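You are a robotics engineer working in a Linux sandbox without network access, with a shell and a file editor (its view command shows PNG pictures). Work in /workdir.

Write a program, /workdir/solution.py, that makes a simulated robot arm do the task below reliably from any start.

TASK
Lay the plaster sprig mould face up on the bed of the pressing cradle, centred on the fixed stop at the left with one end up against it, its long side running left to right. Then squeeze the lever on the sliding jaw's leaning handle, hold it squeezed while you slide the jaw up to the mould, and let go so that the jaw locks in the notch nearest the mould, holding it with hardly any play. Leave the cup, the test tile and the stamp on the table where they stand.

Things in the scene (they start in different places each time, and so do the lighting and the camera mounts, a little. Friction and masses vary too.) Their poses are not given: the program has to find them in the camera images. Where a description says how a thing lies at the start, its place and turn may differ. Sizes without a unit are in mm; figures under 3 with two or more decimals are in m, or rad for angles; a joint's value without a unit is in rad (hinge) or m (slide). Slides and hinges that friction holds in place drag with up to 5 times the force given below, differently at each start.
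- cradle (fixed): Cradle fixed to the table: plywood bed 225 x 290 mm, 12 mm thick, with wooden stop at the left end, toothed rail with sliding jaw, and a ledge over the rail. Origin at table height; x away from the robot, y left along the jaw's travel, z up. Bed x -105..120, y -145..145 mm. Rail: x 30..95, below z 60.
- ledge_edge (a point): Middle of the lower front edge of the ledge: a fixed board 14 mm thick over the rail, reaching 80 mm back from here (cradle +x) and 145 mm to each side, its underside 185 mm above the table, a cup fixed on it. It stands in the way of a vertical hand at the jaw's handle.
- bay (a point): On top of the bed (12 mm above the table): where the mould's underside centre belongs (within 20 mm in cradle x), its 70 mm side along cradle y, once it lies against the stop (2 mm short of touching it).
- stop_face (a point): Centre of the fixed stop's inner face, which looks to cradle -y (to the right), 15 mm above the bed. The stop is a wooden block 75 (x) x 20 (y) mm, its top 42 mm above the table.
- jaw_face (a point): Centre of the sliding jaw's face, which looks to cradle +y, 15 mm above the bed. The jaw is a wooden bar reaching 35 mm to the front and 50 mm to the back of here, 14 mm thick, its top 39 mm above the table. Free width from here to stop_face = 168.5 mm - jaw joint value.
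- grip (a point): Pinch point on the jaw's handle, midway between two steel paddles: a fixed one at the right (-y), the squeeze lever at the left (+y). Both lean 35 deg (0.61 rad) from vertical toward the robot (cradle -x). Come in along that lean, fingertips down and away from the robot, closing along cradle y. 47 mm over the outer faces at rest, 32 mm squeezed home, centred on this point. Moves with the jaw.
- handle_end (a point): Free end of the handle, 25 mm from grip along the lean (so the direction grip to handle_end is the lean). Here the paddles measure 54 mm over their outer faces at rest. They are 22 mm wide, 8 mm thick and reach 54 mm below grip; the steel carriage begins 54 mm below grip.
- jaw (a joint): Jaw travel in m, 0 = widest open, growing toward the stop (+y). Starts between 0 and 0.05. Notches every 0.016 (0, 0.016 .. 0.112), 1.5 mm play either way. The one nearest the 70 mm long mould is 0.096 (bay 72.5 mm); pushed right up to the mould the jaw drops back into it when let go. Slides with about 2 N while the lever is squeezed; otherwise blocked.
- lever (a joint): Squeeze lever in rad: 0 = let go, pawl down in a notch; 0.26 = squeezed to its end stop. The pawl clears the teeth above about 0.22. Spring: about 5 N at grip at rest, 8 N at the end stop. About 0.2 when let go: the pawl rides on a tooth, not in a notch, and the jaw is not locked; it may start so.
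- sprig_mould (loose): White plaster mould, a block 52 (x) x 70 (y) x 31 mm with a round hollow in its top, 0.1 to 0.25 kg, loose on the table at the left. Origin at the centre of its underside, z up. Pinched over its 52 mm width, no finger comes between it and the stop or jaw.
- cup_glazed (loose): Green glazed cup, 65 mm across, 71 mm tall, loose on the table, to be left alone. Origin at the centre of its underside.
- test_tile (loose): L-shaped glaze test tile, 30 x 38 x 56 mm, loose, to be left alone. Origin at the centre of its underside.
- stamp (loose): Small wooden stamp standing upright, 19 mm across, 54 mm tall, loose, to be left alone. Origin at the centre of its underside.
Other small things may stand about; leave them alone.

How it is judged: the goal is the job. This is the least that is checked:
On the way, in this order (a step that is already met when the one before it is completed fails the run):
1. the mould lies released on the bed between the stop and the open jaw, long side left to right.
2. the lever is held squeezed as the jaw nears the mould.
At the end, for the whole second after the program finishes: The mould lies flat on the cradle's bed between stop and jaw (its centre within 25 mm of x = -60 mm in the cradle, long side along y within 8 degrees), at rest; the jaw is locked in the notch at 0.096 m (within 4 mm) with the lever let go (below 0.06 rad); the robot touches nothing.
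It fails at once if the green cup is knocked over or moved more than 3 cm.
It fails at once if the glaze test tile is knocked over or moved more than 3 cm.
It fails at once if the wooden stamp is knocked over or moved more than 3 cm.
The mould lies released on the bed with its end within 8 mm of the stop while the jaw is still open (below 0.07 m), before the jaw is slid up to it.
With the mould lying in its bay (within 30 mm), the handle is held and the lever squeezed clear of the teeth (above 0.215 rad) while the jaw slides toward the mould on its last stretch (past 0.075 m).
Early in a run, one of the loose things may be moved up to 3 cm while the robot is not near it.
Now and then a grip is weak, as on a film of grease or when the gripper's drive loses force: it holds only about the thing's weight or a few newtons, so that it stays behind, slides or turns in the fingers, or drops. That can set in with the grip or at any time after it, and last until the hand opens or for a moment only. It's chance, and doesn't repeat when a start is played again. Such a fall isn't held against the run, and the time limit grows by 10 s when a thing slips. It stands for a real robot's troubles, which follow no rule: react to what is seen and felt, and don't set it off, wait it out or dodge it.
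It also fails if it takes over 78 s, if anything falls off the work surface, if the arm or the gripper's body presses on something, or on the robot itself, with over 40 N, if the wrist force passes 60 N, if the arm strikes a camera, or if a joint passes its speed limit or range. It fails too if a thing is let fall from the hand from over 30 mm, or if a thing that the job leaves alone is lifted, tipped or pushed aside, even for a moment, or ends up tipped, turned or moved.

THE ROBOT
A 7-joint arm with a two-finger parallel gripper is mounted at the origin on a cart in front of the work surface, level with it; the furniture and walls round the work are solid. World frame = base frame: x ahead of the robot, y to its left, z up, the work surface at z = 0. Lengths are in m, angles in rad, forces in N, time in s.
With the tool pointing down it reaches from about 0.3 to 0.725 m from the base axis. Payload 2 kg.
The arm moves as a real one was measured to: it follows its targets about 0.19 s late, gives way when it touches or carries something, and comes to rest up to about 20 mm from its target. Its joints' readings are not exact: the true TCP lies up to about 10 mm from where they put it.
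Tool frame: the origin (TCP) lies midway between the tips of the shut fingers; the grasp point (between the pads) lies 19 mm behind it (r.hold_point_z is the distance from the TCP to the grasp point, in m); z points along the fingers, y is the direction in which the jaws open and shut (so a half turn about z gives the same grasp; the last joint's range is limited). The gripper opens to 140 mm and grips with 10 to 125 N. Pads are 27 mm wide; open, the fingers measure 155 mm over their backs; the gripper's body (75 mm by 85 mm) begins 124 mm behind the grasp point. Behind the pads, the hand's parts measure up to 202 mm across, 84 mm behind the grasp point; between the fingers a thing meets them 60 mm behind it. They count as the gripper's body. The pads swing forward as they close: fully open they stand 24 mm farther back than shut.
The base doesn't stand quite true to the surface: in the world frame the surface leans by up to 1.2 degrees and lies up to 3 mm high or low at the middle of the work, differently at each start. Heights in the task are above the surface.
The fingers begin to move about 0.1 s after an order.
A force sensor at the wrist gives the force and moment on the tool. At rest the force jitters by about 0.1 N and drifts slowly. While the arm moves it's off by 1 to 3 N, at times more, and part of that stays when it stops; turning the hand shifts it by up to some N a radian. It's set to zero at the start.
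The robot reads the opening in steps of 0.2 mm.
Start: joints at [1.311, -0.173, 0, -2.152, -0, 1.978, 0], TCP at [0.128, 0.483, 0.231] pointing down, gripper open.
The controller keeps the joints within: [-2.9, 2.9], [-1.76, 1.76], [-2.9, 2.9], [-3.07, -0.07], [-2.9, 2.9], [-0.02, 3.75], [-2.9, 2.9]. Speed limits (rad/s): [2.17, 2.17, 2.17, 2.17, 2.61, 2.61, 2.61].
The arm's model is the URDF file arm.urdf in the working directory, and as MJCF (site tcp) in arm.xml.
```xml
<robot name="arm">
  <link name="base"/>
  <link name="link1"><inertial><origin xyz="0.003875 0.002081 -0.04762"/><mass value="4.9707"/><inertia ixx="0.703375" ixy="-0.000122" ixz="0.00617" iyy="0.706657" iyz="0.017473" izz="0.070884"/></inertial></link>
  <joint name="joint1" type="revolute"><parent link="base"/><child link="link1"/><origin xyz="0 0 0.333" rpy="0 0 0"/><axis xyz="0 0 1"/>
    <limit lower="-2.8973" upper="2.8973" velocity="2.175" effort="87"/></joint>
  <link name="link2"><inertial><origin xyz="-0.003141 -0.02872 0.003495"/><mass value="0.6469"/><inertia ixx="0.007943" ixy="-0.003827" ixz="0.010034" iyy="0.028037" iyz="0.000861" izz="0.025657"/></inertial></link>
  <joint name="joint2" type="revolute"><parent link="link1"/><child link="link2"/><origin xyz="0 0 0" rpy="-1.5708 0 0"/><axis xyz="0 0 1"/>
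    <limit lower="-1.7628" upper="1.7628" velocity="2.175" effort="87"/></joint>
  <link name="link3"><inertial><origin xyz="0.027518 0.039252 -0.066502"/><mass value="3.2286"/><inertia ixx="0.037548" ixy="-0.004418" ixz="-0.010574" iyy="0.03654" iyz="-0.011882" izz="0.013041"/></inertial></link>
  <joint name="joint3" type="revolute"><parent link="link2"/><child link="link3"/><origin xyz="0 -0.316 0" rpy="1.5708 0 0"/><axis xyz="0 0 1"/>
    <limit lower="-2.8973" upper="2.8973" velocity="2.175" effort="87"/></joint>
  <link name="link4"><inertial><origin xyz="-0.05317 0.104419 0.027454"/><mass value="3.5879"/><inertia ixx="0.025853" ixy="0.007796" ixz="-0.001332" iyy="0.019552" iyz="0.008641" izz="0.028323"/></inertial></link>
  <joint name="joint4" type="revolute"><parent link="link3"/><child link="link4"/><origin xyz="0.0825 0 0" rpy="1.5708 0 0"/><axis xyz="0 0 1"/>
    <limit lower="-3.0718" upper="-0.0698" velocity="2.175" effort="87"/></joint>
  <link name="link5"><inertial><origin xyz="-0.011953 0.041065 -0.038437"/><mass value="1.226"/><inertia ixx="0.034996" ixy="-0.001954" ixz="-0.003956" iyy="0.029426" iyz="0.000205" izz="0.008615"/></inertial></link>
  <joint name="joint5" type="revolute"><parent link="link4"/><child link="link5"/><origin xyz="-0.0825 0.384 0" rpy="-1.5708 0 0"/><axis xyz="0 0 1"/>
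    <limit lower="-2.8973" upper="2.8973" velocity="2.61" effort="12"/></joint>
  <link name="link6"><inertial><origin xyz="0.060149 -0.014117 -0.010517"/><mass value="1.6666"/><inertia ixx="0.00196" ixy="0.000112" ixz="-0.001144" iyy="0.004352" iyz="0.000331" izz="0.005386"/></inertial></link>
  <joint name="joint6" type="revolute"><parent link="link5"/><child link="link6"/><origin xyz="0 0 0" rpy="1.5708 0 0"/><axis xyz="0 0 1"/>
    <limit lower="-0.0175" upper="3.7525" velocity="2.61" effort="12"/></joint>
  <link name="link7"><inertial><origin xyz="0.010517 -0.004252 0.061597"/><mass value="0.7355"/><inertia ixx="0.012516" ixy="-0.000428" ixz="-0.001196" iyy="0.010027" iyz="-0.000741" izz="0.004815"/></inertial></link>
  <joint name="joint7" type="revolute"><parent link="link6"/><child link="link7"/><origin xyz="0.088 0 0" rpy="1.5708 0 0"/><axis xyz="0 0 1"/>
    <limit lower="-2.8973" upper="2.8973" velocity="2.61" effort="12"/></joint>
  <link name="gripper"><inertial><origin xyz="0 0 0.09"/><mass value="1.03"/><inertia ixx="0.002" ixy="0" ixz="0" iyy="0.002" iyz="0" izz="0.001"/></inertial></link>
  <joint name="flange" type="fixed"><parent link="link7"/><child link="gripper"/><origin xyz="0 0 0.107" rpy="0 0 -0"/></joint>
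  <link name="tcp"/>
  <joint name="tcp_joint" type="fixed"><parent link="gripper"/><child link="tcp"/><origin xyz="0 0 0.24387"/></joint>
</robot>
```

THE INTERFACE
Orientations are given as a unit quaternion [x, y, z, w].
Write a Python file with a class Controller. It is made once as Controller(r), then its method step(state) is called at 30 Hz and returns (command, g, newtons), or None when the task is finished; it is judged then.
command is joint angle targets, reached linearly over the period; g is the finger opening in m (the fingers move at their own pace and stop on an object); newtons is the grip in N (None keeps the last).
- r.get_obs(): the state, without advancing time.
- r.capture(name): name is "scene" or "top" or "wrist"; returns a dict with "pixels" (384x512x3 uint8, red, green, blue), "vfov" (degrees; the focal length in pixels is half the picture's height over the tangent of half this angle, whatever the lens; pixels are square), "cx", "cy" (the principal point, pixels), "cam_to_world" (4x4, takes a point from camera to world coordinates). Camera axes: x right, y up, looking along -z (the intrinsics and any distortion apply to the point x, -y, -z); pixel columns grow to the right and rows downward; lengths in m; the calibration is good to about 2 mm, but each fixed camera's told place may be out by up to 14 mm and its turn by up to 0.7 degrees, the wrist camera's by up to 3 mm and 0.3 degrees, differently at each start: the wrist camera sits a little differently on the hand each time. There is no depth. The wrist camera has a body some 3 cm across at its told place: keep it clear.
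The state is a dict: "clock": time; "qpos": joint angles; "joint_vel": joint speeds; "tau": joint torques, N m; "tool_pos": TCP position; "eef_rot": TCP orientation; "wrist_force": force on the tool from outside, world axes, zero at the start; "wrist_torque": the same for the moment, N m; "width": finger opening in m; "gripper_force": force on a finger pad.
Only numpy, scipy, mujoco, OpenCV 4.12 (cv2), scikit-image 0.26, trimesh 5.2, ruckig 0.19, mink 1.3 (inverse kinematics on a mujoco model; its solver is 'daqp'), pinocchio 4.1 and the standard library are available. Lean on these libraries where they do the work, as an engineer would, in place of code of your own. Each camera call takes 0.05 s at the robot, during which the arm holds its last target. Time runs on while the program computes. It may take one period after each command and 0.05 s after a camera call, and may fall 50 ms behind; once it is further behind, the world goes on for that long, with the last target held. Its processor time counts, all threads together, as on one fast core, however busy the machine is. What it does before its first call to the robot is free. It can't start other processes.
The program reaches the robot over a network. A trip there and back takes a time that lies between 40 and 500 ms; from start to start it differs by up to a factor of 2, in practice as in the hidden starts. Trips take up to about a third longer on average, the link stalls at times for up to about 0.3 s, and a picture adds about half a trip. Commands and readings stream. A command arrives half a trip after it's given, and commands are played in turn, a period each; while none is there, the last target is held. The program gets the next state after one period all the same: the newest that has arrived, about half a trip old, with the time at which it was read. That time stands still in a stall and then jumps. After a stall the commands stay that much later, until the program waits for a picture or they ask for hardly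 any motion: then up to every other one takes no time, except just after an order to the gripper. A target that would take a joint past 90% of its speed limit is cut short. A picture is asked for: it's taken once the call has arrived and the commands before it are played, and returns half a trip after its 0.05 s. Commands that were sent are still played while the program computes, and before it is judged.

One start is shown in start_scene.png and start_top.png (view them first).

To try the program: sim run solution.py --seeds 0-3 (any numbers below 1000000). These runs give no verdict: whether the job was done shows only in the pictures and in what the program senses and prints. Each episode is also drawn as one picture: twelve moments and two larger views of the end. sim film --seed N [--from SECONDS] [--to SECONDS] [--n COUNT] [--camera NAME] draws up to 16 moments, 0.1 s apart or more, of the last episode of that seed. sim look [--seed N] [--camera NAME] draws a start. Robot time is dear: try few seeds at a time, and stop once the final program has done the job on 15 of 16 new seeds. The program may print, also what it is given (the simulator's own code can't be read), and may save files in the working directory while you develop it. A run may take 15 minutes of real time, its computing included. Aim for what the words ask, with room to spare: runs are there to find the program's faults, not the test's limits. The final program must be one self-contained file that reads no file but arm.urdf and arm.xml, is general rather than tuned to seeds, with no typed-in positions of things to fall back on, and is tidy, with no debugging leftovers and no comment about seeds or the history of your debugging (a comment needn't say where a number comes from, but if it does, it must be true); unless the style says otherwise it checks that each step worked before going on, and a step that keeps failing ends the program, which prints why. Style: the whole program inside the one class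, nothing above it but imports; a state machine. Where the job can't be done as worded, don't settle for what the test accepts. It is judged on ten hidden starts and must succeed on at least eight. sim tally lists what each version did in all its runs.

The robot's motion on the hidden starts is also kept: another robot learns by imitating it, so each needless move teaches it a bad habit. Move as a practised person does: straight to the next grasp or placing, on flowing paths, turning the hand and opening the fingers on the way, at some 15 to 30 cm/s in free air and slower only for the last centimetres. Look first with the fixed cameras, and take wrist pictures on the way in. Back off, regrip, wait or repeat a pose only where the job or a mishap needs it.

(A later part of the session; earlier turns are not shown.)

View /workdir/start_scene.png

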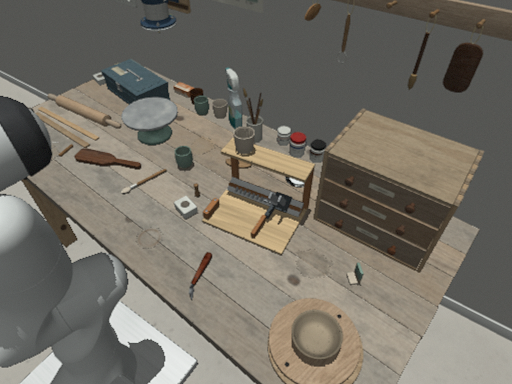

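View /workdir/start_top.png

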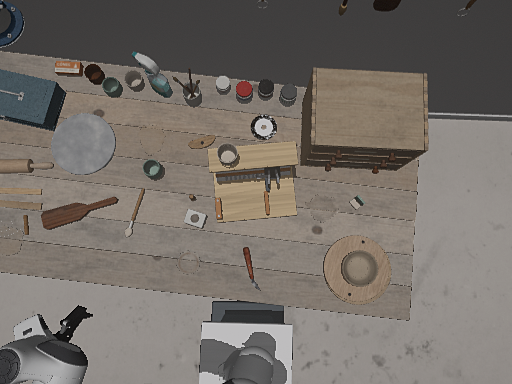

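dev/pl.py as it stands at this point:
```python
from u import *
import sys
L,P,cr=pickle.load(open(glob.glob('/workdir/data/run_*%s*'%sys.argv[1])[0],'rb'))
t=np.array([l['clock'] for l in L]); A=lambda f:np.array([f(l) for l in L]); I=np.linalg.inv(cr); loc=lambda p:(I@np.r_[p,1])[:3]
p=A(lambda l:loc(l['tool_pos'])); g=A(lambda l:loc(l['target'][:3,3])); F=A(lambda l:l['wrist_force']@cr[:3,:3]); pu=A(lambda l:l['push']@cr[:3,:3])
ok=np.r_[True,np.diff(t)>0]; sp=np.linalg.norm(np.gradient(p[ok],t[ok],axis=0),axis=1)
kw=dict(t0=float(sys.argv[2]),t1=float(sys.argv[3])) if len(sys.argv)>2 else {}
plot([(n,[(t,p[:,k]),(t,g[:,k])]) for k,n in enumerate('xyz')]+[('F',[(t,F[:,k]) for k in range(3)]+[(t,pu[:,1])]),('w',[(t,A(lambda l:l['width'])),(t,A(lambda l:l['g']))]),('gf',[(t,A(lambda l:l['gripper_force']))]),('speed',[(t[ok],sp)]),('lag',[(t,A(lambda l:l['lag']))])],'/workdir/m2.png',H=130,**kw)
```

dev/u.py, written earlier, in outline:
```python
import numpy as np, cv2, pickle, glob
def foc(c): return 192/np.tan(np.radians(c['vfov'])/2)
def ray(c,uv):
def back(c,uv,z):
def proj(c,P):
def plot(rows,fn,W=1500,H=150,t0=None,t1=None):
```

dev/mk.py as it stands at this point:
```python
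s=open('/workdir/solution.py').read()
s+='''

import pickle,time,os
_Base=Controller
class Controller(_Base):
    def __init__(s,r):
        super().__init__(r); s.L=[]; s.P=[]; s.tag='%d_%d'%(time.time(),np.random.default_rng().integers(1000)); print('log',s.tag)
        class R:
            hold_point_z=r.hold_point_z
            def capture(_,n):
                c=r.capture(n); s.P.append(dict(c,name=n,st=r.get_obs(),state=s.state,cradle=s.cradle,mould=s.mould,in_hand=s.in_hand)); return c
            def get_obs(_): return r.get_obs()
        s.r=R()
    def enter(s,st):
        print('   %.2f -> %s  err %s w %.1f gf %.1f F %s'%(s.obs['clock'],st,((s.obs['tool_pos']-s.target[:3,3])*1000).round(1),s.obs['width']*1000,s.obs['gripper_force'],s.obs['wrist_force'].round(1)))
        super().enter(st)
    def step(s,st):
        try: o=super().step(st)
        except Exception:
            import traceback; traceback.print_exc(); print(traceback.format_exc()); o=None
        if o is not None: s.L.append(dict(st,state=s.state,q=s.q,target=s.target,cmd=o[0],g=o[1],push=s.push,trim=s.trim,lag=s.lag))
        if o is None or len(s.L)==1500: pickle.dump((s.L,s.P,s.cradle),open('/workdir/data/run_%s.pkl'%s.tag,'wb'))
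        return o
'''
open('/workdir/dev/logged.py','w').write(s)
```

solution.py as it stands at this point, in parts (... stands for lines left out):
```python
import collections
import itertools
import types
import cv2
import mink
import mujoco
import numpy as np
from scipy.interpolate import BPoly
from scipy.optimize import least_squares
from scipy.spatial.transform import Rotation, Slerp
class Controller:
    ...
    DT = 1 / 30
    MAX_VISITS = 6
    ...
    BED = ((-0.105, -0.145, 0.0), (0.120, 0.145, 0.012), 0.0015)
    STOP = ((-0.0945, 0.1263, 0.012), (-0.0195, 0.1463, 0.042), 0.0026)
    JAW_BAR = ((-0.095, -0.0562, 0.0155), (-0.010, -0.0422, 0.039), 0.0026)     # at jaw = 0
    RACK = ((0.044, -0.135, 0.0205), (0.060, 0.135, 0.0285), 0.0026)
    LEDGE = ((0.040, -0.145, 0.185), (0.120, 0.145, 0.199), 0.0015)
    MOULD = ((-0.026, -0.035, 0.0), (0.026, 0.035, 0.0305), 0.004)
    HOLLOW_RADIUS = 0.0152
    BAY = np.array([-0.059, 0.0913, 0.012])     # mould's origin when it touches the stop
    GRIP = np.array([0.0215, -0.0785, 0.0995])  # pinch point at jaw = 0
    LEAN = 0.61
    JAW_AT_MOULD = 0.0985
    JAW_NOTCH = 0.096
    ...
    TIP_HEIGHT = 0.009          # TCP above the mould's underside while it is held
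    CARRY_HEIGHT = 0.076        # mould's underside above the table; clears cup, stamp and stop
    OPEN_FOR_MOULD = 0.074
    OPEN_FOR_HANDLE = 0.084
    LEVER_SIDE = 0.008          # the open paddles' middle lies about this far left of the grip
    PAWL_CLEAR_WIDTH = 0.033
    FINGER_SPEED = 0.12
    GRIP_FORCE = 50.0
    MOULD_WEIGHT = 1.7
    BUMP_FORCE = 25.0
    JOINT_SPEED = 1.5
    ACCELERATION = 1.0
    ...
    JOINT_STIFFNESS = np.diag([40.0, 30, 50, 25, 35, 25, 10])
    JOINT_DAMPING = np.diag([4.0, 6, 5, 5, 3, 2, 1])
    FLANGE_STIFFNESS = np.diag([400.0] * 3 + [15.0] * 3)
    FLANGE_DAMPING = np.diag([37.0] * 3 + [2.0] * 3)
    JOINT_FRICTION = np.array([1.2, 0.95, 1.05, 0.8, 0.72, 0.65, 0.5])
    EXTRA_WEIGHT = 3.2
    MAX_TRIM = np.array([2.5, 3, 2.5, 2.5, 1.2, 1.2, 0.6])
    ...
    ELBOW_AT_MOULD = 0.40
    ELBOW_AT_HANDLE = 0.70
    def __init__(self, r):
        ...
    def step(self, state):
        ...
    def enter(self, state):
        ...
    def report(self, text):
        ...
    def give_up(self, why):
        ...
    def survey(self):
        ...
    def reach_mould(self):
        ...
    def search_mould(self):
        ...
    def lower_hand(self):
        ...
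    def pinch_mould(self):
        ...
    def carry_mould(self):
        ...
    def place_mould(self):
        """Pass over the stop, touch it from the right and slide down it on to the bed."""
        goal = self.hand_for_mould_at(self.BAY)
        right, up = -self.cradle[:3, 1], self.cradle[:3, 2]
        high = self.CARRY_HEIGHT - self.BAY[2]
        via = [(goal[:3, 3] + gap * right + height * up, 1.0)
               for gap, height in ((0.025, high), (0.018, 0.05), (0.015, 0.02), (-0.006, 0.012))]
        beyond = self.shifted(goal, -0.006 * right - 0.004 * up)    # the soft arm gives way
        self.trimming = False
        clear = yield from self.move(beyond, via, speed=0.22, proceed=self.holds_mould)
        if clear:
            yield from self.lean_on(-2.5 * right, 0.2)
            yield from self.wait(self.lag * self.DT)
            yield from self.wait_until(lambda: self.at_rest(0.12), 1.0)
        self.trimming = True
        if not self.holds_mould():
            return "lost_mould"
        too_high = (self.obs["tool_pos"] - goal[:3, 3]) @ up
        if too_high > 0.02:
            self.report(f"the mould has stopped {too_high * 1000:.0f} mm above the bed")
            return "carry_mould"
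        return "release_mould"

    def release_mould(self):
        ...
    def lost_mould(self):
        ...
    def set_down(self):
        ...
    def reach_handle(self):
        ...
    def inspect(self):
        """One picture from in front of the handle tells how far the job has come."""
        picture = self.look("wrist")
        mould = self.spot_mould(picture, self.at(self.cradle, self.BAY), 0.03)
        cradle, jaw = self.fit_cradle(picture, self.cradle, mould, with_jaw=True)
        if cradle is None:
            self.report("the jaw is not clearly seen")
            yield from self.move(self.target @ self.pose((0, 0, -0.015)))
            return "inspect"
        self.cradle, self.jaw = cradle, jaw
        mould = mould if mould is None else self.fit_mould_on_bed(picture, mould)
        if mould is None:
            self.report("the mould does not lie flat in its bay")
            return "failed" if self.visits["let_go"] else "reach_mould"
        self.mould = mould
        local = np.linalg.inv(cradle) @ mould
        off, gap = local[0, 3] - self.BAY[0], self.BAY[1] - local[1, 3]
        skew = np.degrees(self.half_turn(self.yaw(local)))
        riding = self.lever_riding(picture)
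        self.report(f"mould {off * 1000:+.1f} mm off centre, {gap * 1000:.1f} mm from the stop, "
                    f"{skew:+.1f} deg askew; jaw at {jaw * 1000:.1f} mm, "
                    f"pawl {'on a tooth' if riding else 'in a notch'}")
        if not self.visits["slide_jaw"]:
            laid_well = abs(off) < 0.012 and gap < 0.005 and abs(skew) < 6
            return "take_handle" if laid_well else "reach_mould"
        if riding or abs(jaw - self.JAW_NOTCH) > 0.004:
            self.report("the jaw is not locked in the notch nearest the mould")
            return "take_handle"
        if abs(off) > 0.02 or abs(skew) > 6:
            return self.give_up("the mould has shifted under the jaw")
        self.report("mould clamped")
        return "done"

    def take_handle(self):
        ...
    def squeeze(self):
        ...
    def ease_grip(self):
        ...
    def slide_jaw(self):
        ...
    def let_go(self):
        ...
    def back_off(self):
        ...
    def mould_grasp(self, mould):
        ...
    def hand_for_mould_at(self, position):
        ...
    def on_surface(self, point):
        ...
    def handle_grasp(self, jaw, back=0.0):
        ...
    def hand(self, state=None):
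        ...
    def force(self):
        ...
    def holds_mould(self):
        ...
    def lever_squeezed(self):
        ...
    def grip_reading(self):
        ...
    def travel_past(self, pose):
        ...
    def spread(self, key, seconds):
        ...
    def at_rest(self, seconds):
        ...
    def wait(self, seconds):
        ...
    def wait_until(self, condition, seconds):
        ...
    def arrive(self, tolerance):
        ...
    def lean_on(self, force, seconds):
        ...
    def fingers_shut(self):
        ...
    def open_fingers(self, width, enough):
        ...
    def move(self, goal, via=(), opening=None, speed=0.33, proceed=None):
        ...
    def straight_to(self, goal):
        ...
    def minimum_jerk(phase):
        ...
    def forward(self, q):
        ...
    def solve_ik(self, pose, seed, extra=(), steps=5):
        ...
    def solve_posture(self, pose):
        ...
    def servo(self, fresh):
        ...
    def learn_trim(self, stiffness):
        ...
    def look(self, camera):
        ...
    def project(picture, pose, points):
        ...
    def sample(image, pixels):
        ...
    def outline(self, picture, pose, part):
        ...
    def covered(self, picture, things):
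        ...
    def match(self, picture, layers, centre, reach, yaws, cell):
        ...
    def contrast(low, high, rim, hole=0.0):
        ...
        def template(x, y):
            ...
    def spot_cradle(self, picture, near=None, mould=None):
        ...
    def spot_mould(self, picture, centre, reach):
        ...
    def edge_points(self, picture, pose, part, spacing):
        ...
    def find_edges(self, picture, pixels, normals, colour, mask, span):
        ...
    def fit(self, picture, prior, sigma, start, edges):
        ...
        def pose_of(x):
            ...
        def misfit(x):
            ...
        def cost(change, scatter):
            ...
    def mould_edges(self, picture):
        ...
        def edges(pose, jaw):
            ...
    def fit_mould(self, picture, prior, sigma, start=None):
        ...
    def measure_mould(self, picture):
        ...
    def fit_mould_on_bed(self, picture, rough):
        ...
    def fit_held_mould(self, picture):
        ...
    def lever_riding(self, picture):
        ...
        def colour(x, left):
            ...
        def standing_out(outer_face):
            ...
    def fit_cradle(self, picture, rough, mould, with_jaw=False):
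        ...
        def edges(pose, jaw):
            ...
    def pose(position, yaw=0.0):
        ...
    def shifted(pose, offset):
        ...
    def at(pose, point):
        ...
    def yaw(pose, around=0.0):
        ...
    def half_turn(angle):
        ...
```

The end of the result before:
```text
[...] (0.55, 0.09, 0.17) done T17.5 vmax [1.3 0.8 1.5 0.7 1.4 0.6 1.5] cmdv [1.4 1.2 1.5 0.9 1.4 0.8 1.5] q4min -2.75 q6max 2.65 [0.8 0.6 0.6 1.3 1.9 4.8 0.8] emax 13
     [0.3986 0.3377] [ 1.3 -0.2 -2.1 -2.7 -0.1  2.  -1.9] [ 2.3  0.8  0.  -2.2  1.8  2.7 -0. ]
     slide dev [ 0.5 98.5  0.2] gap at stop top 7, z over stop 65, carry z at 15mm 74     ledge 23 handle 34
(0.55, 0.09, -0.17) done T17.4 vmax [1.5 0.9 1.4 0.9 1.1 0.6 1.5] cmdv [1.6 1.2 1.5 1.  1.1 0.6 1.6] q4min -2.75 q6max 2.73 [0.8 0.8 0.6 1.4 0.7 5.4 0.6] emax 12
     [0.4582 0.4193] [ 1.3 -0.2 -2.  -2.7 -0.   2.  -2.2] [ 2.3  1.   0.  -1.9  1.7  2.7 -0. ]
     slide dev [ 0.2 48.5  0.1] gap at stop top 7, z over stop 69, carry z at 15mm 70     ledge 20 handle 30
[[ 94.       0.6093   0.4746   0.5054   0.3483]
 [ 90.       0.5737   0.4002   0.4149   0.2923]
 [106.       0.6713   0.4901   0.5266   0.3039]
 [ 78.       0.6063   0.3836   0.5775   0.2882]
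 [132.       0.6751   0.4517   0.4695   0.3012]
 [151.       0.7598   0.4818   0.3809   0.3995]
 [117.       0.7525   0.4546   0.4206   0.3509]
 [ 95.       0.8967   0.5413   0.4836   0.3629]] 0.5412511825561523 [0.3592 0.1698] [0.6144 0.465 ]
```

```bash
cd /workdir; sed -i 's/((0.025, high), (0.018, 0.05), (0.015, 0.02), (-0.006, 0.012))/((0.025, high), (0.02, 0.05), (0.019, 0.018), (-0.006, 0.012))/' solution.py; python dev/mk.py; sim run dev/logged.py --seeds 14-17
```

```text
seed 14: ran (19.5 s, 0.1 s of it while the program computed)
  peaks (forces smoothed over 0.04 s; joint_speed as a share of its limit): {'wrist_N': 13.46, 'joint_speed': 0.69}
  printed:
    log 1799220936_666
       0.23 -> reach_mould  err [-0.  0.  0.] w 140.1 gf 0.0 F [-0.1 -0.  -0.1]
       3.73 -> lower_hand  err [ 1.2 -0.2  1. ] w 74.1 gf 0.0 F [-0.1 -0.1 -0.4]
       4.86 -> pinch_mould  err [0.1 2.4 4.8] w 74.1 gf 0.0 F [-0.3  0.8 -0.8]
       5.49 -> carry_mould  err [1.7 1.4 0.6] w 49.9 gf 50.1 F [-0.2  0.2  1.2]
       6.89 -> place_mould  err [-0.3 -1.3 -0.8] w 50.7 gf 34.0 F [-0.2  0.1 -2.2]
       9.62 -> release_mould  err [ 0.7 -0.6  1.7] w 50.7 gf 34.1 F [-0.5 -2.5  2.5]
       9.97 -> reach_handle  err [ 0.6 -0.5  1.3] w 60.6 gf 0.0 F [-0.1  0.1  0. ]
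       11.53 -> inspect  err [-4.2 17.6  1.3] w 84.0 gf 0.0 F [-1.4 -0.4 -0.8]
     11.9 s  inspect: mould +3.0 mm off centre, -0.2 mm from the stop, -0.2 deg askew; jaw at 30.9 mm, pawl in a notch
       11.89 -> take_handle  err [-0.4 -0.2  0.4] w 84.0 gf 0.0 F [ 0.3  0.7 -0.4]
       13.12 -> squeeze  err [1.  1.3 3.7] w 84.0 gf 0.0 F [ 0.4  0.8 -0.8]
       13.97 -> slide_jaw  err [0.4 0.3 1.7] w 29.7 gf 49.0 F [-2.1  1.4  2. ]
       15.96 -> let_go  err [1.8 2.4 2.1] w 29.7 gf 52.6 F [ 3.5 -7.9 -2. ]
       16.68 -> back_off  err [1.8 5.5 2. ] w 48.1 gf 0.0 F [ 0.4  0.8 -0.2]
       17.58 -> inspect  err [ 29.   -3.8 -28. ] w 84.0 gf 0.0 F [-0.7 -0.2 -0.4]
     18.0 s  inspect: mould +3.7 mm off centre, 0.0 mm from the stop, +0.2 deg askew; jaw at 96.7 mm, pawl in a notch
     18.0 s  inspect: mould clamped
       18.03 -> done  err [-0.3 -3.   1.5] w 84.0 gf 0.0 F [ 0.2  0.3 -0.6]
seed 15: ran (19.57 s, 0.1 s of it while the program computed)
  peaks (forces smoothed over 0.04 s; joint_speed as a share of its limit): {'wrist_N': 14.4, 'joint_speed': 0.67}
  printed:
    log 1799220936_30
       0.26 -> reach_mould  err [-0. -0. -0.] w 140.1 gf 0.0 F [ 0.1 -0.1 -0.3]
       3.52 -> lower_hand  err [-0.2  0.   1.1] w 74.1 gf 0.0 F [-1.4  0.2  0.4]
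       4.72 -> pinch_mould  err [0.4 1.3 3.2] w 74.1 gf 0.0 F [-0.9  0.4 -0.3]
       5.34 -> carry_mould  err [1.6 0.8 0.4] w 50.3 gf 50.3 F [-1.3  0.   2.7]
       7.20 -> place_mould  err [-1.   5.   1.3] w 50.1 gf 49.8 F [-0.1 -0.3 -1.5]
       9.78 -> release_mould  err [ 0.7 -5.3  1.4] w 50.1 gf 50.2 F [-2.4 -2.   3.2]
       10.14 -> reach_handle  err [ 0.7 -4.8  1.1] w 60.2 gf 0.0 F [-1.2 -0.3  0.9]
       11.67 -> inspect  err [-1.7 45.5 -8.7] w 84.0 gf 0.0 F [-1.  -1.9  2.3]
     12.1 s  inspect: mould +3.2 mm off centre, 0.9 mm from the stop, +0.0 deg askew; jaw at 32.5 mm, pawl in a notch
       12.12 -> take_handle  err [-0.2  0.1  1.3] w 84.0 gf 0.0 F [-0.1 -1.7  0.9]
       13.40 -> squeeze  err [0.9 1.5 4.8] w 84.0 gf 0.0 F [ 0.1 -1.3  0.3]
       14.35 -> slide_jaw  err [ 0.7 -1.1  2. ] w 29.9 gf 48.3 F [-6.6 -0.3  9. ]
       16.20 -> let_go  err [2.6 2.3 3.4] w 29.7 gf 50.7 F [ 4.2 -8.7  0. ]
       16.82 -> back_off  err [3.1 5.  2.7] w 45.8 gf 1.9 F [ 3.5  0.3 -0.2]
       17.71 -> inspect  err [ 18.5 -10.6 -17.1] w 84.0 gf 0.0 F [-0.9 -1.5  1. ]
     18.1 s  inspect: mould +3.5 mm off centre, 0.9 mm from the stop, -0.7 deg askew; jaw at 93.5 mm, pawl in a notch
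     18.1 s  inspect: mould clamped
       18.12 -> done  err [-0.1 -2.3  3.1] w 84.0 gf 0.0 F [ 0.1 -1.3  1.4]
seed 16: ran (28.87 s, 0.05 s of it while the program computed)
  peaks (forces smoothed over 0.04 s; joint_speed as a share of its limit): {'wrist_N': 16.2, 'joint_speed': 0.68}
  printed:
    log 1799220936_340
       0.38 -> reach_mould  err [0. 0. 0.] w 140.1 gf 0.0 F [ 0.  -0.1 -0.2]
       3.83 -> lower_hand  err [ 0.7 -0.3  0.9] w 74.1 gf 0.0 F [ 1.   0.3 -0. ]
       5.06 -> pinch_mould  err [-0.3  1.7  3.6] w 74.1 gf 0.0 F [ 0.9  0.1 -1.9]
       5.76 -> carry_mould  err [1.3 1.2 0. ] w 49.9 gf 50.3 F [0.9 0.3 2.7]
       6.76 -> lost_mould  err [ 3.  61.6 -0. ] w 0.0 gf 0.0 F [0.9 1.  1. ]
      6.8 s  lost_mould: the mould slipped out (0.0 mm, 0 N)
       6.78 -> reach_mould  err [ 3.3 59.8  1.1] w 0.0 gf 0.0 F [0.8 1.  1. ]
       7.94 -> lower_hand  err [-0.8  2.3 -1.2] w 74.1 gf 0.0 F [ 1.5  0.5 -0.9]
       9.40 -> pinch_mould  err [-0.4  1.2  5.7] w 74.1 gf 0.0 F [ 0.8  0.2 -0.6]
       10.17 -> carry_mould  err [0.4 1.1 0.8] w 49.9 gf 50.4 F [0.7 0.4 1.3]
       11.12 -> lost_mould  err [ 4.3 56.9 -4.2] w 0.0 gf 0.0 F [-0.   1.6  1.3]
     11.1 s  lost_mould: the mould slipped out (0.0 mm, 0 N)
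       11.15 -> reach_mould  err [ 4.9 52.4 -1. ] w 0.0 gf 0.0 F [0.  2.7 1.5]
       12.31 -> lower_hand  err [ 0.4 -0.2 -1.6] w 74.1 gf 0.0 F [ 1.   0.1 -0. ]
       13.57 -> pinch_mould  err [-1.4  1.8  4.2] w 74.1 gf 0.0 F [ 1.6 -0.3  0.1]
       14.32 -> carry_mould  err [ 0.6  0.8 -0.1] w 49.9 gf 50.2 F [0.9 0.5 2.1]
       15.99 -> place_mould  err [-0.2  0.5 -0.2] w 49.9 gf 50.0 F [ 0.2  0.  -1.8]
       18.27 -> release_mould  err [ 0.6 -8.5  2.8] w 49.9 gf 50.4 F [-1.3 -5.   4.5]
       18.72 -> reach_handle  err [ 0.6 -7.8  2.3] w 59.8 gf 0.0 F [ 0.3 -1.   0. ]
       20.29 -> inspect  err [-5.8 42.7 -7.7] w 84.0 gf 0.0 F [-1.7  0.4  0.8]
     20.8 s  inspect: mould +3.1 mm off centre, 0.0 mm from the stop, +0.1 deg askew; jaw at 30.7 mm, pawl in a notch
       20.79 -> take_handle  err [-0.7 -0.1  0.5] w 84.0 gf 0.0 F [-1.2  1.5 -0.9]
       22.15 -> squeeze  err [1.3 2.3 4.6] w 84.0 gf 0.0 F [-0.4  1.7 -1.4]
       23.12 -> slide_jaw  err [1.  0.8 2.1] w 29.7 gf 48.7 F [-7.5  3.5  4.1]
       25.29 -> let_go  err [2.5 2.5 2. ] w 29.7 gf 51.7 F [ 0.1 -7.7 -1. ]
       25.97 -> back_off  err [3.3 5.5 1.8] w 45.8 gf 0.0 F [-0.2  3.3 -1.7]
       26.85 -> inspect  err [ 22.5  -8.4 -21.3] w 84.0 gf 0.0 F [-1.2  1.4  0.3]
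     27.4 s  inspect: mould +3.2 mm off centre, -0.2 mm from the stop, +0.1 deg askew; jaw at 97.2 mm, pawl in a notch
     27.4 s  inspect: mould clamped
       27.38 -> done  err [-2.  -3.7  0.9] w 84.0 gf 0.0 F [-1.6  1.5 -0.6]
seed 17: ran (20.93 s, 0.1 s of it while the program computed)
  peaks (forces smoothed over 0.04 s; joint_speed as a share of its limit): {'wrist_N': 16.13, 'joint_speed': 0.67}
  printed:
    log 1799220936_233
       0.34 -> reach_mould  err [-0. -0. -0.] w 140.1 gf 0.0 F [-0.  -0.1 -0. ]
       3.35 -> lower_hand  err [1.1 1.  1.9] w 74.1 gf 0.0 F [ 0.4 -0.1 -0. ]
       4.60 -> pinch_mould  err [0.3 1.9 3.3] w 74.1 gf 0.0 F [ 0.2  0.1 -0.3]
       5.38 -> carry_mould  err [2.6 0.8 0.2] w 49.9 gf 50.6 F [0.2 0.1 1.3]
       7.36 -> place_mould  err [ 0.2  0.6 -0.5] w 49.9 gf 50.3 F [-0.1  0.3 -1.8]
       10.01 -> release_mould  err [ 2.5 -5.9  4.9] w 49.9 gf 51.3 F [-3.9 -4.8  9.5]
       10.48 -> reach_handle  err [ 2.4 -5.4  4.3] w 59.8 gf 0.0 F [-0.3 -1.1  0.1]
       12.01 -> inspect  err [-6.1 45.7 -9.1] w 84.0 gf 0.0 F [ 0.8 -1.5  2.9]
     12.5 s  inspect: mould +4.2 mm off centre, 0.8 mm from the stop, +0.1 deg askew; jaw at 14.0 mm, pawl in a notch
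       12.53 -> take_handle  err [-0.5 -0.2  2.3] w 84.0 gf 0.0 F [ 1.3 -0.3  0.6]
       13.91 -> squeeze  err [0.5 3.5 3.9] w 84.0 gf 0.0 F [ 1.7 -0.6  0.1]
       14.94 -> slide_jaw  err [ 0.6 -1.7  2. ] w 29.9 gf 48.3 F [-6.3 -0.2  8.7]
       17.19 -> let_go  err [ 2.3 -1.4  3.7] w 29.9 gf 50.7 F [ 2.3 -7.7  1.7]
       17.96 -> back_off  err [3.2 3.8 2.8] w 48.1 gf 1.5 F [ 3.3  3.1 -2. ]
       18.81 -> inspect  err [ 36.5 -10.2 -43.6] w 84.0 gf 0.0 F [ 0.8 -0.5  0.4]
     19.4 s  inspect: mould +4.6 mm off centre, 0.4 mm from the stop, -0.1 deg askew; jaw at 94.2 mm, pawl in a notch
     19.4 s  inspect: mould clamped
       19.38 -> done  err [-2.3 -5.7  0.8] w 84.0 gf 0.0 F [ 1.5 -0.4  0.9]
seed 14 drawn, picture: /workdir/pics/film_10_14.png
seed 15 drawn, picture: /workdir/pics/film_10_15.png
seed 16 drawn, picture: /workdir/pics/film_10_16.png
seed 17 drawn, picture: /workdir/pics/film_10_17.png
4 run
```

```bash
cd /workdir/dev; python rp.py 0936_666 0936_30. 0936_340 0936_233 | grep -v "^      0"; python pl.py 0936_340 4 17; python -c "
from u import *
for n in ('0936_340','0936_666'):
  L,P,cr=pickle.load(open(glob.glob('/workdir/data/run_*%s*'%n)[0],'rb'))
  print([(round(l['clock'],2),round(l['tool_pos'][2]*1000),round(l['width']*1000,1),round(l['gripper_force'],1)) for l in L if l['state']=='carry_mould'][:62])
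"; cd ..; sim film --seed 16 --from 5 --to 12.5 --n 16 --camera wrist
```

View /workdir/m1.png

```text
data/run_1799220936_666.pkl
   reach_mould mould [598.  232.2  -2.1] [  0.    0.  159.7] score 0.94 [67 24] [np.int64(68), np.int64(24)] rms 0.26
   carry_mould held-exp [ 1.1 -0.2  2.6] [ 0.7  0.  -0.1] score 0.00 [57 24] [np.int64(66), np.int64(24)] rms 0.23
   carry_mould cradle [650.   -6.1   2.3] [-0.1 -0.   6.5] score 1.08 [26 42 17] [np.int64(26), np.int64(54), np.int64(18)] rms 0.40
   inspect cradle j=0.030935063569787803 [647.7  -5.6   3.3] [-0.5 -0.4  6.8] score 0.84 [90 26 32 68] [np.int64(91), np.int64(43), np.int64(53), np.int64(68)] rms 0.32
      riding False [0.42 0.24]
   inspect mould [-56.   91.5  11.9] [-0.   0.  -0.2] score 0.00 [80 24] [np.int64(82), np.int64(24)] rms 0.19
   inspect cradle j=0.09673243166721798 [648.5  -4.6   5.5] [-1.  -0.6  6.9] score 0.94 [89 41 44 41] [np.int64(90), np.int64(43), np.int64(53), np.int64(41)] rms 0.26
      riding False [0.3  0.22]
   inspect mould [-55.3  91.3  11.9] [-0.   0.   0.2] score 0.00 [67 24] [np.int64(82), np.int64(24)] rms 0.24
data/run_1799220936_30.pkl
   reach_mould mould [527.2 229.9  -4.1] [ 0.  -0.  37.5] score 1.08 [60 24] [np.int64(68), np.int64(24)] rms 0.42
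   carry_mould held-exp [ 2.4 -1.5  7.1] [-0.4  0.  -0.2] score 0.00 [54 24] [np.int64(67), np.int64(24)] rms 0.38
   carry_mould cradle [563.2 -91.2   2.1] [ 0.3 -0.  -6.9] score 1.12 [23 53 18] [np.int64(27), np.int64(54), np.int64(18)] rms 0.52
   inspect cradle j=0.032536567657270095 [556.2 -91.2   1.6] [ 0.1 -0.6 -7. ] score 1.25 [40 42 41 61] [np.int64(42), np.int64(42), np.int64(53), np.int64(68)] rms 0.56
      riding False [0.32 0.18]
   inspect mould [-55.8  90.4  12. ] [-0.  0.  0.] score 0.00 [81 24] [np.int64(82), np.int64(24)] rms 0.12
   inspect cradle j=0.09345863713918365 [556.9 -89.7   2.5] [-0.1 -0.9 -7.1] score 1.28 [38 42 47 42] [np.int64(39), np.int64(42), np.int64(53), np.int64(44)] rms 0.32
      riding False [0.36 0.05]
   inspect mould [-55.5  90.4  12.3] [  0.   -0.  179.3] score 0.00 [80 24] [np.int64(82), np.int64(24)] rms 0.37
data/run_1799220936_340.pkl
   reach_mould mould [574.  287.   -0.9] [-0.1 -0.  23.2] score 0.87 [55 24] [np.int64(68), np.int64(24)] rms 0.56
   reach_mould mould [577.8 287.5   0.2] [-0.1 -0.  25.8] score 0.83 [68 24] [np.int64(68), np.int64(24)] rms 0.53
   reach_mould mould [581.6 288.9   0.2] [-0.1 -0.  25.7] score 0.83 [66 24] [np.int64(68), np.int64(24)] rms 0.51
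   carry_mould held-exp [ 0.9 -2.8  2.1] [-1.4 -0.  -0.2] score 0.00 [51 24] [np.int64(68), np.int64(24)] rms 0.53
   carry_mould cradle [636.4   8.4   5.2] [-0.  -0.  -2.2] score 0.99 [29 32 23] [np.int64(31), np.int64(36), np.int64(23)] rms 0.32
data/run_1799220936_233.pkl
   reach_mould mould [462.5 235.1   5.8] [  0.   -0.  138.2] score 0.72 [57 24] [np.int64(59), np.int64(24)] rms 0.28
   carry_mould held-exp [-0.2  0.7  3.9] [-0.8 -0.  -0.1] score 0.00 [36 24] [np.int64(39), np.int64(24)] rms 0.14
   carry_mould cradle [566.8 -15.5   6.7] [ 0.   0.  -1.4] score 1.10 [25 49 18] [np.int64(25), np.int64(54), np.int64(18)] rms 0.54
   inspect cradle j=0.014030921132559345 [560.7 -10.3   5.6] [ 0.1 -0.4 -1.6] score 1.40 [52 42 45 62] [np.int64(76), np.int64(42), np.int64(53), np.int64(68)] rms 0.46
      riding False [0.32 0.04]
   inspect mould [-54.8  90.5  12.1] [0.  0.  0.1] score 0.00 [78 24] [np.int64(82), np.int64(24)] rms 0.20
   inspect cradle j=0.09420096434891499 [562.   -9.4   6. ] [ 0.1 -0.7 -1.7] score 1.43 [51 42 50 41] [np.int64(90), np.int64(42), np.int64(53), np.int64(44)] rms 0.32
      riding False [0.25 0.06]
   inspect mould [-54.4  90.9  12. ] [ 0.   0.  -0.1] score 0.00 [78 24] [np.int64(82), np.int64(24)] rms 0.16
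[(5.76, 8, 49.9, 50.3), (5.79, 8, 49.9, 50.3), (5.8, 8, 49.9, 50.3), (5.82, 8, 49.9, 50.3), (5.85, 8, 49.9, 50.3), (5.88, 8, 49.9, 50.3), (5.91, 8, 49.9, 50.3), (5.94, 8, 49.9, 50.3), (6.0, 8, 49.9, 50.3), (6.03, 8, 49.9, 50.3), (6.08, 8, 49.9, 50.3), (6.11, 8, 49.9, 50.3), (6.14, 8, 49.9, 50.3), (6.17, 8, 49.9, 50.3), (6.21, 8, 49.9, 50.1), (6.27, 9, 49.9, 49.9), (6.3, 10, 49.9, 49.9), (6.33, 11, 50.7, 37.6), (6.36, 15, 51.2, 19.7), (6.37, 16, 51.2, 19.4), (6.37, 16, 51.2, 19.4), (6.37, 16, 51.2, 19.4), (6.49, 39, 51.2, 10.5), (6.53, 46, 43.2, 0.0), (6.56, 54, 29.7, 0.0), (6.59, 61, 16.3, 0.0), (6.62, 66, 6.0, 0.0), (6.65, 72, 0.6, 0.0), (6.69, 79, 0.0, 0.0), (6.72, 83, 0.0, 0.0), (10.17, 10, 49.9, 50.4), (10.19, 10, 49.9, 50.4), (10.22, 10, 49.9, 50.4), (10.26, 10, 49.9, 50.4), (10.3, 10, 49.9, 50.4), (10.33, 10, 49.9, 50.4), (10.37, 10, 49.9, 50.4), (10.4, 10, 49.9, 50.4), (10.43, 10, 49.9, 50.4), (10.46, 10, 49.9, 50.4), (10.47, 10, 49.9, 50.4), (10.5, 10, 49.9, 50.5), (10.53, 10, 49.9, 50.5), (10.57, 10, 51.1, 23.5), (10.6, 10, 51.4, 14.5), (10.67, 10, 51.4, 12.5), (10.7, 12, 51.4, 12.2), (10.73, 14, 51.4, 11.6), (10.77, 18, 51.4, 10.7), (10.8, 22, 51.4, 9.6), (10.82, 27, 51.4, 8.4), (10.86, 33, 49.6, 0.0), (10.89, 41, 36.1, 0.0), (10.93, 50, 19.3, 0.0), (10.97, 57, 5.8, 0.0), (10.98, 61, 1.9, 0.0), (11.02, 67, 0.2, 0.0), (11.05, 73, 0.0, 0.0), (11.08, 78, 0.0, 0.0), (14.32, 9, 49.9, 50.2), (14.34, 9, 49.9, 50.2), (14.38, 9, 49.9, 50.2)]
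[(5.49, 7, 49.9, 50.1), (5.52, 7, 49.9, 50.1), (5.55, 8, 49.9, 50.9), (5.58, 8, 49.9, 50.9), (5.62, 8, 49.9, 50.9), (5.65, 8, 49.9, 50.9), (5.67, 8, 49.9, 50.9), (5.71, 7, 50.5, 37.7), (5.75, 7, 50.7, 34.8), (5.78, 7, 50.7, 34.3), (5.8, 7, 50.7, 34.2), (5.83, 7, 50.7, 34.1), (5.88, 8, 50.7, 34.0), (5.91, 9, 50.7, 34.0), (5.94, 11, 50.7, 34.0), (5.97, 14, 50.7, 34.0), (6.01, 20, 50.7, 34.0), (6.04, 27, 50.7, 34.0), (6.08, 34, 50.7, 34.0), (6.11, 42, 50.7, 34.0), (6.12, 46, 50.7, 34.0), (6.16, 54, 50.7, 34.0), (6.21, 65, 50.7, 34.0), (6.25, 73, 50.7, 34.0), (6.28, 79, 50.7, 34.0), (6.32, 83, 50.7, 34.0), (6.36, 86, 50.7, 34.0), (6.38, 87, 50.7, 34.0), (6.42, 88, 50.7, 34.0), (6.45, 89, 50.7, 34.0), (6.48, 89, 50.7, 34.0), (6.53, 88, 50.7, 34.0)]
picture: /workdir/pics/part_0_16.png
```

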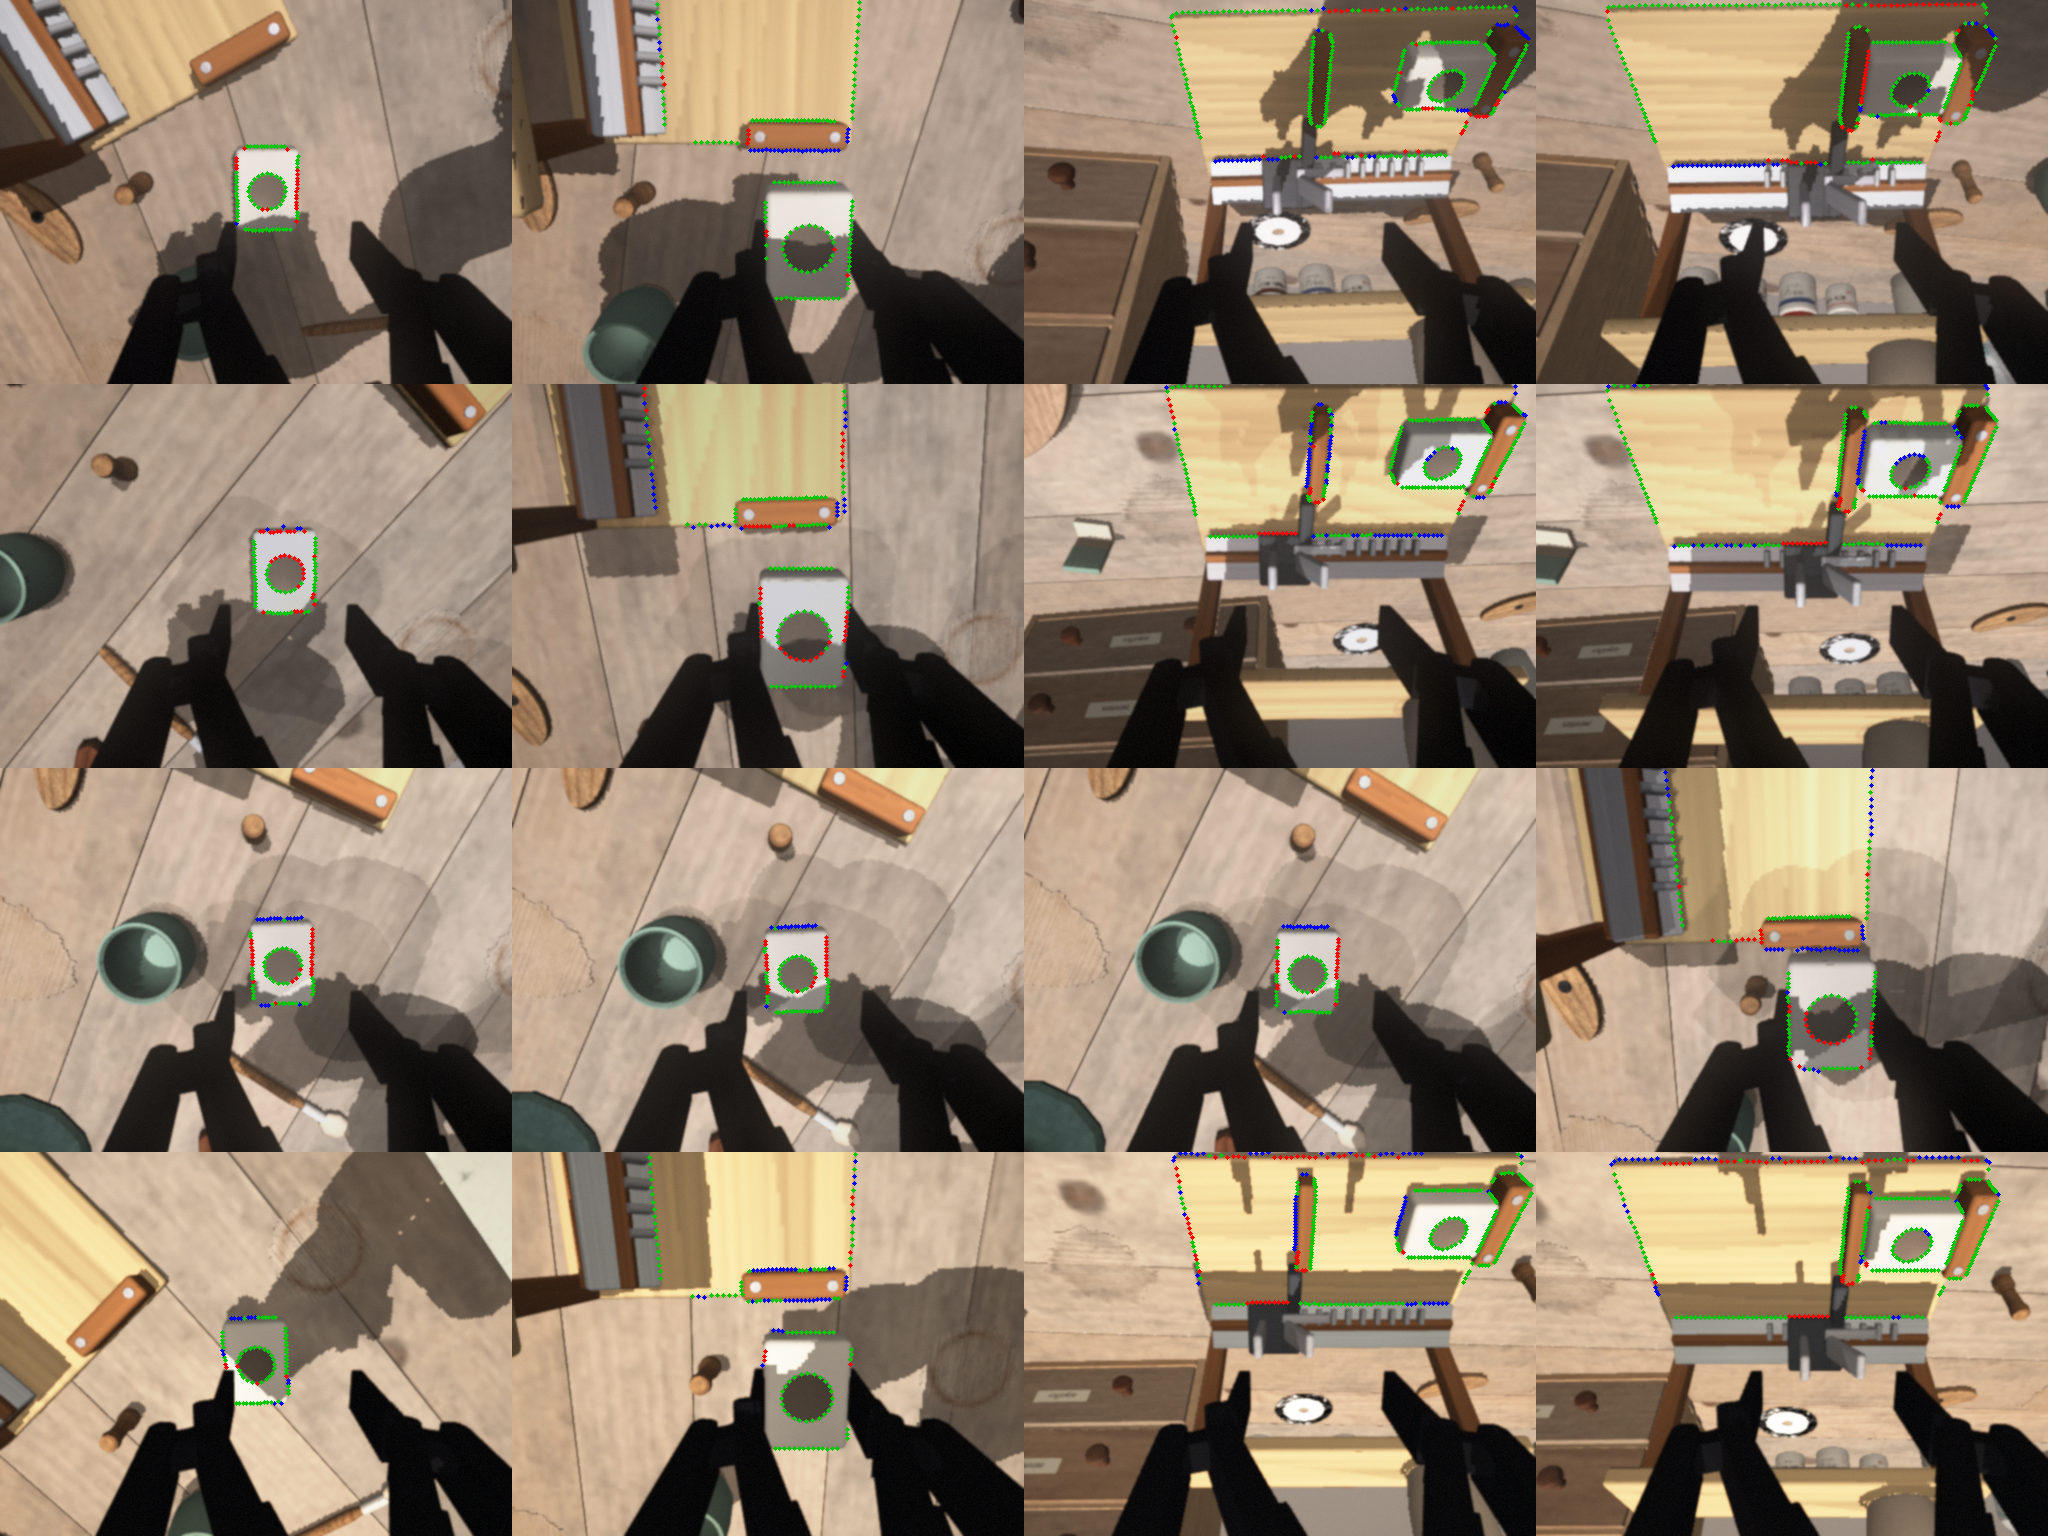

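```bash
cd /workdir; python - <<'E'
s=open('solution.py').read()
s=s.replace("off, gap = local[0, 3] - self.BAY[0], self.BAY[1] - local[1, 3]","off, gap = local[0, 3] - np.mean(self.STOP[:2], axis=0)[0], self.BAY[1] - local[1, 3]")
s=s.replace("(-0.006, 0.012))","(-0.007, 0.012))").replace("-0.006 * right - 0.004 * up","-0.007 * right - 0.004 * up")
open('solution.py','w').write(s)
E
cat > dev/inj.py <<'E'
import sys
s=open('/workdir/dev/logged.py').read()
s+='''
_Log=Controller
class Controller(_Log):
    n=0; hit=set(); m=0
    def step(s,st):
        o=super().step(st)
        if o is None: return o
        y=(np.linalg.inv(s.cradle)@s.target[:,3])[1] if s.cradle is not None else 1
        if s.state=='place_mould' and y<%s and 'a' not in s.hit: s.hit=s.hit|{'a'}; s.n=4; print('INJECT drop',y)
        if s.state=='slide_jaw' and y>%s and 'b' not in s.hit: s.hit=s.hit|{'b'}; s.m=1; print('INJECT lever',y)
        if s.n: s.n-=1; return o[0],0.056,o[2]
        if s.m:
            if s.opening>0.05: s.m=0
            else: return o[0],0.046,o[2]
        return o
'''%(sys.argv[1],sys.argv[2])
open('/workdir/dev/inj_%s.py'%sys.argv[3],'w').write(s)
E
python dev/mk.py; python dev/inj.py 0.185 -0.01 a; python dev/inj.py 0.15 1 b; python dev/inj.py 0.115 0.015 c
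sim run dev/inj_a.py --seeds 2 | grep -v -- "-> \(lower\|pinch\|release\|take\|back\|let\)"; sim run dev/inj_b.py --seeds 3| grep -v -- "-> \(lower\|pinch\|release\|take\|back\|let\)";  sim run dev/inj_c.py --seeds 4| grep -v -- "-> \(lower\|pinch\|release\|take\|back\|let\)"
```

```text
seed 2: stopped at 11.97 s: the force at the wrist passed 60 N (11.97 s, 0.1 s of it while the program computed)
  peaks (forces smoothed over 0.04 s; joint_speed as a share of its limit): {'wrist_N': 60.1, 'joint_speed': 0.67}
  printed:
    log 1799221174_98
       0.29 -> reach_mould  err [0. 0. 0.] w 140.1 gf 0.0 F [0.1 0.1 0.1]
       4.98 -> carry_mould  err [2.  1.3 0.4] w 49.9 gf 50.4 F [-0.1 -0.1  2.3]
       6.95 -> place_mould  err [ 0.3 -4.2  0.6] w 49.9 gf 49.9 F [ 0.3  0.2 -2.3]
    INJECT drop 0.1845546005288553
       8.09 -> lost_mould  err [ 6.1 11.3 17.9] w 0.0 gf 0.0 F [-0.6 -0.8  1.6]
      8.1 s  lost_mould: the mould slipped out (0.0 mm, 0 N)
       8.11 -> reach_mould  err [ 5.3  9.4 16.7] w 0.0 gf 0.0 F [ 1.  -0.4  1. ]
      9.3 s  reach_mould: the mould is not where it was expected
       9.31 -> search_mould  err [ 0.7 -0.2 -0.4] w 74.1 gf 0.0 F [ 0.1 -0.3 -0.2]
       10.64 -> reach_mould  err [0.2 1.7 2.4] w 74.1 gf 0.0 F [ 0.5  0.  -0.4]
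seed 2 drawn, picture: /workdir/pics/film_11_2.png
1 run
seed 3: stopped at 9.77 s: the arm or the gripper's body pressed on something with over 40 N (gripper body on cradle_c6) (9.77 s, 0.11 s of it while the program computed)
  peaks (forces smoothed over 0.04 s; joint_speed as a share of its limit): {'wrist_N': 45.33, 'joint_speed': 0.66}
  printed:
    log 1799221223_711
       0.23 -> reach_mould  err [ 0. -0. -0.] w 140.1 gf 0.0 F [-0.2 -0.3 -0.2]
       4.56 -> carry_mould  err [2.2 0.6 0.4] w 49.7 gf 50.2 F [-0.5 -0.3  1. ]
       6.31 -> place_mould  err [ 1.6 -1.9  1.8] w 49.7 gf 49.9 F [-0.3  0.2 -1.5]
    INJECT drop 0.14569638402552693
       7.51 -> lost_mould  err [ 4.2  0.7 19.4] w 0.0 gf 0.0 F [ 0.4 -1.  -0.6]
      7.5 s  lost_mould: the mould slipped out (0.0 mm, 0 N)
       7.56 -> reach_mould  err [ 3.  -0.7 13.9] w 0.0 gf 0.0 F [ 0.3 -1.1 -1.1]
seed 3 drawn, picture: /workdir/pics/film_12_3.png
1 run
seed 4: ran (30.0 s, 0.05 s of it while the program computed)
  peaks (forces smoothed over 0.04 s; joint_speed as a share of its limit): {'wrist_N': 20.33, 'joint_speed': 0.68}
  printed:
    log 1799221267_97
       0.38 -> reach_mould  err [-0. -0.  0.] w 140.1 gf 0.0 F [-0.1 -0.   0. ]
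       5.28 -> carry_mould  err [1.9 1.1 0.5] w 50.1 gf 50.2 F [ 0.6 -0.5  2.8]
       7.46 -> place_mould  err [-0.   2.1 -1.4] w 50.1 gf 49.9 F [ 0.4  0.4 -2. ]
    INJECT drop 0.11206446465521638
       8.93 -> lost_mould  err [ 1.4 -7.7 21.4] w 0.0 gf 0.0 F [ 0.2 -0.1  0.1]
      8.9 s  lost_mould: the mould slipped out (0.0 mm, 0 N)
       8.96 -> reach_mould  err [ 1.6 -6.8 18.7] w 0.0 gf 42.8 F [-16.9   2.   71.3]
       12.61 -> carry_mould  err [ 0.3 -2.8 -2.4] w 50.5 gf 49.7 F [ 1.1 -0.2 -1.7]
       14.38 -> place_mould  err [0.8 4.7 2.2] w 50.5 gf 49.7 F [ 0.4 -0.1 -1.7]
       17.60 -> reach_handle  err [ 2.  -5.5  4.1] w 58.3 gf 0.0 F [ 1.  -0.9  0.6]
       19.18 -> inspect  err [-1.  38.  -6.7] w 84.0 gf 0.0 F [-0.5  2.2 -0.3]
     19.7 s  inspect: mould +2.8 mm off centre, 0.8 mm from the stop, +0.5 deg askew; jaw at 32.1 mm, pawl in a notch
       21.09 -> squeeze  err [1.2 1.6 4.3] w 84.0 gf 0.0 F [ 0.3  2.8 -1.3]
       22.09 -> slide_jaw  err [ 0.3 -2.   2. ] w 29.9 gf 48.9 F [-4.7  4.5  3.7]
    INJECT lever 0.01606863031378966
       23.45 -> ease_grip  err [ 2.3 -0.3  1.8] w 39.8 gf 2.9 F [ 3.9  4.1 -2.3]
     23.4 s  ease_grip: the lever is not held home (39.8 mm, 3 N)
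       24.01 -> squeeze  err [2.3 3.2 0.9] w 70.5 gf 0.0 F [-0.1  3.3 -0.7]
       25.02 -> slide_jaw  err [-0.7  0.8  1.4] w 29.7 gf 49.2 F [-0.5  4.3 -0.9]
       27.94 -> inspect  err [ 30.1 -11.3 -31. ] w 84.0 gf 0.0 F [ 0.6  2.6 -1. ]
     28.5 s  inspect: mould +3.2 mm off centre, 0.1 mm from the stop, +0.0 deg askew; jaw at 94.2 mm, pawl in a notch
     28.5 s  inspect: mould clamped
       28.49 -> done  err [ 0.2 -2.7  3.1] w 84.0 gf 0.0 F [ 0.3  2.3 -0.9]
seed 4 drawn, picture: /workdir/pics/film_13_4.png
1 run
```

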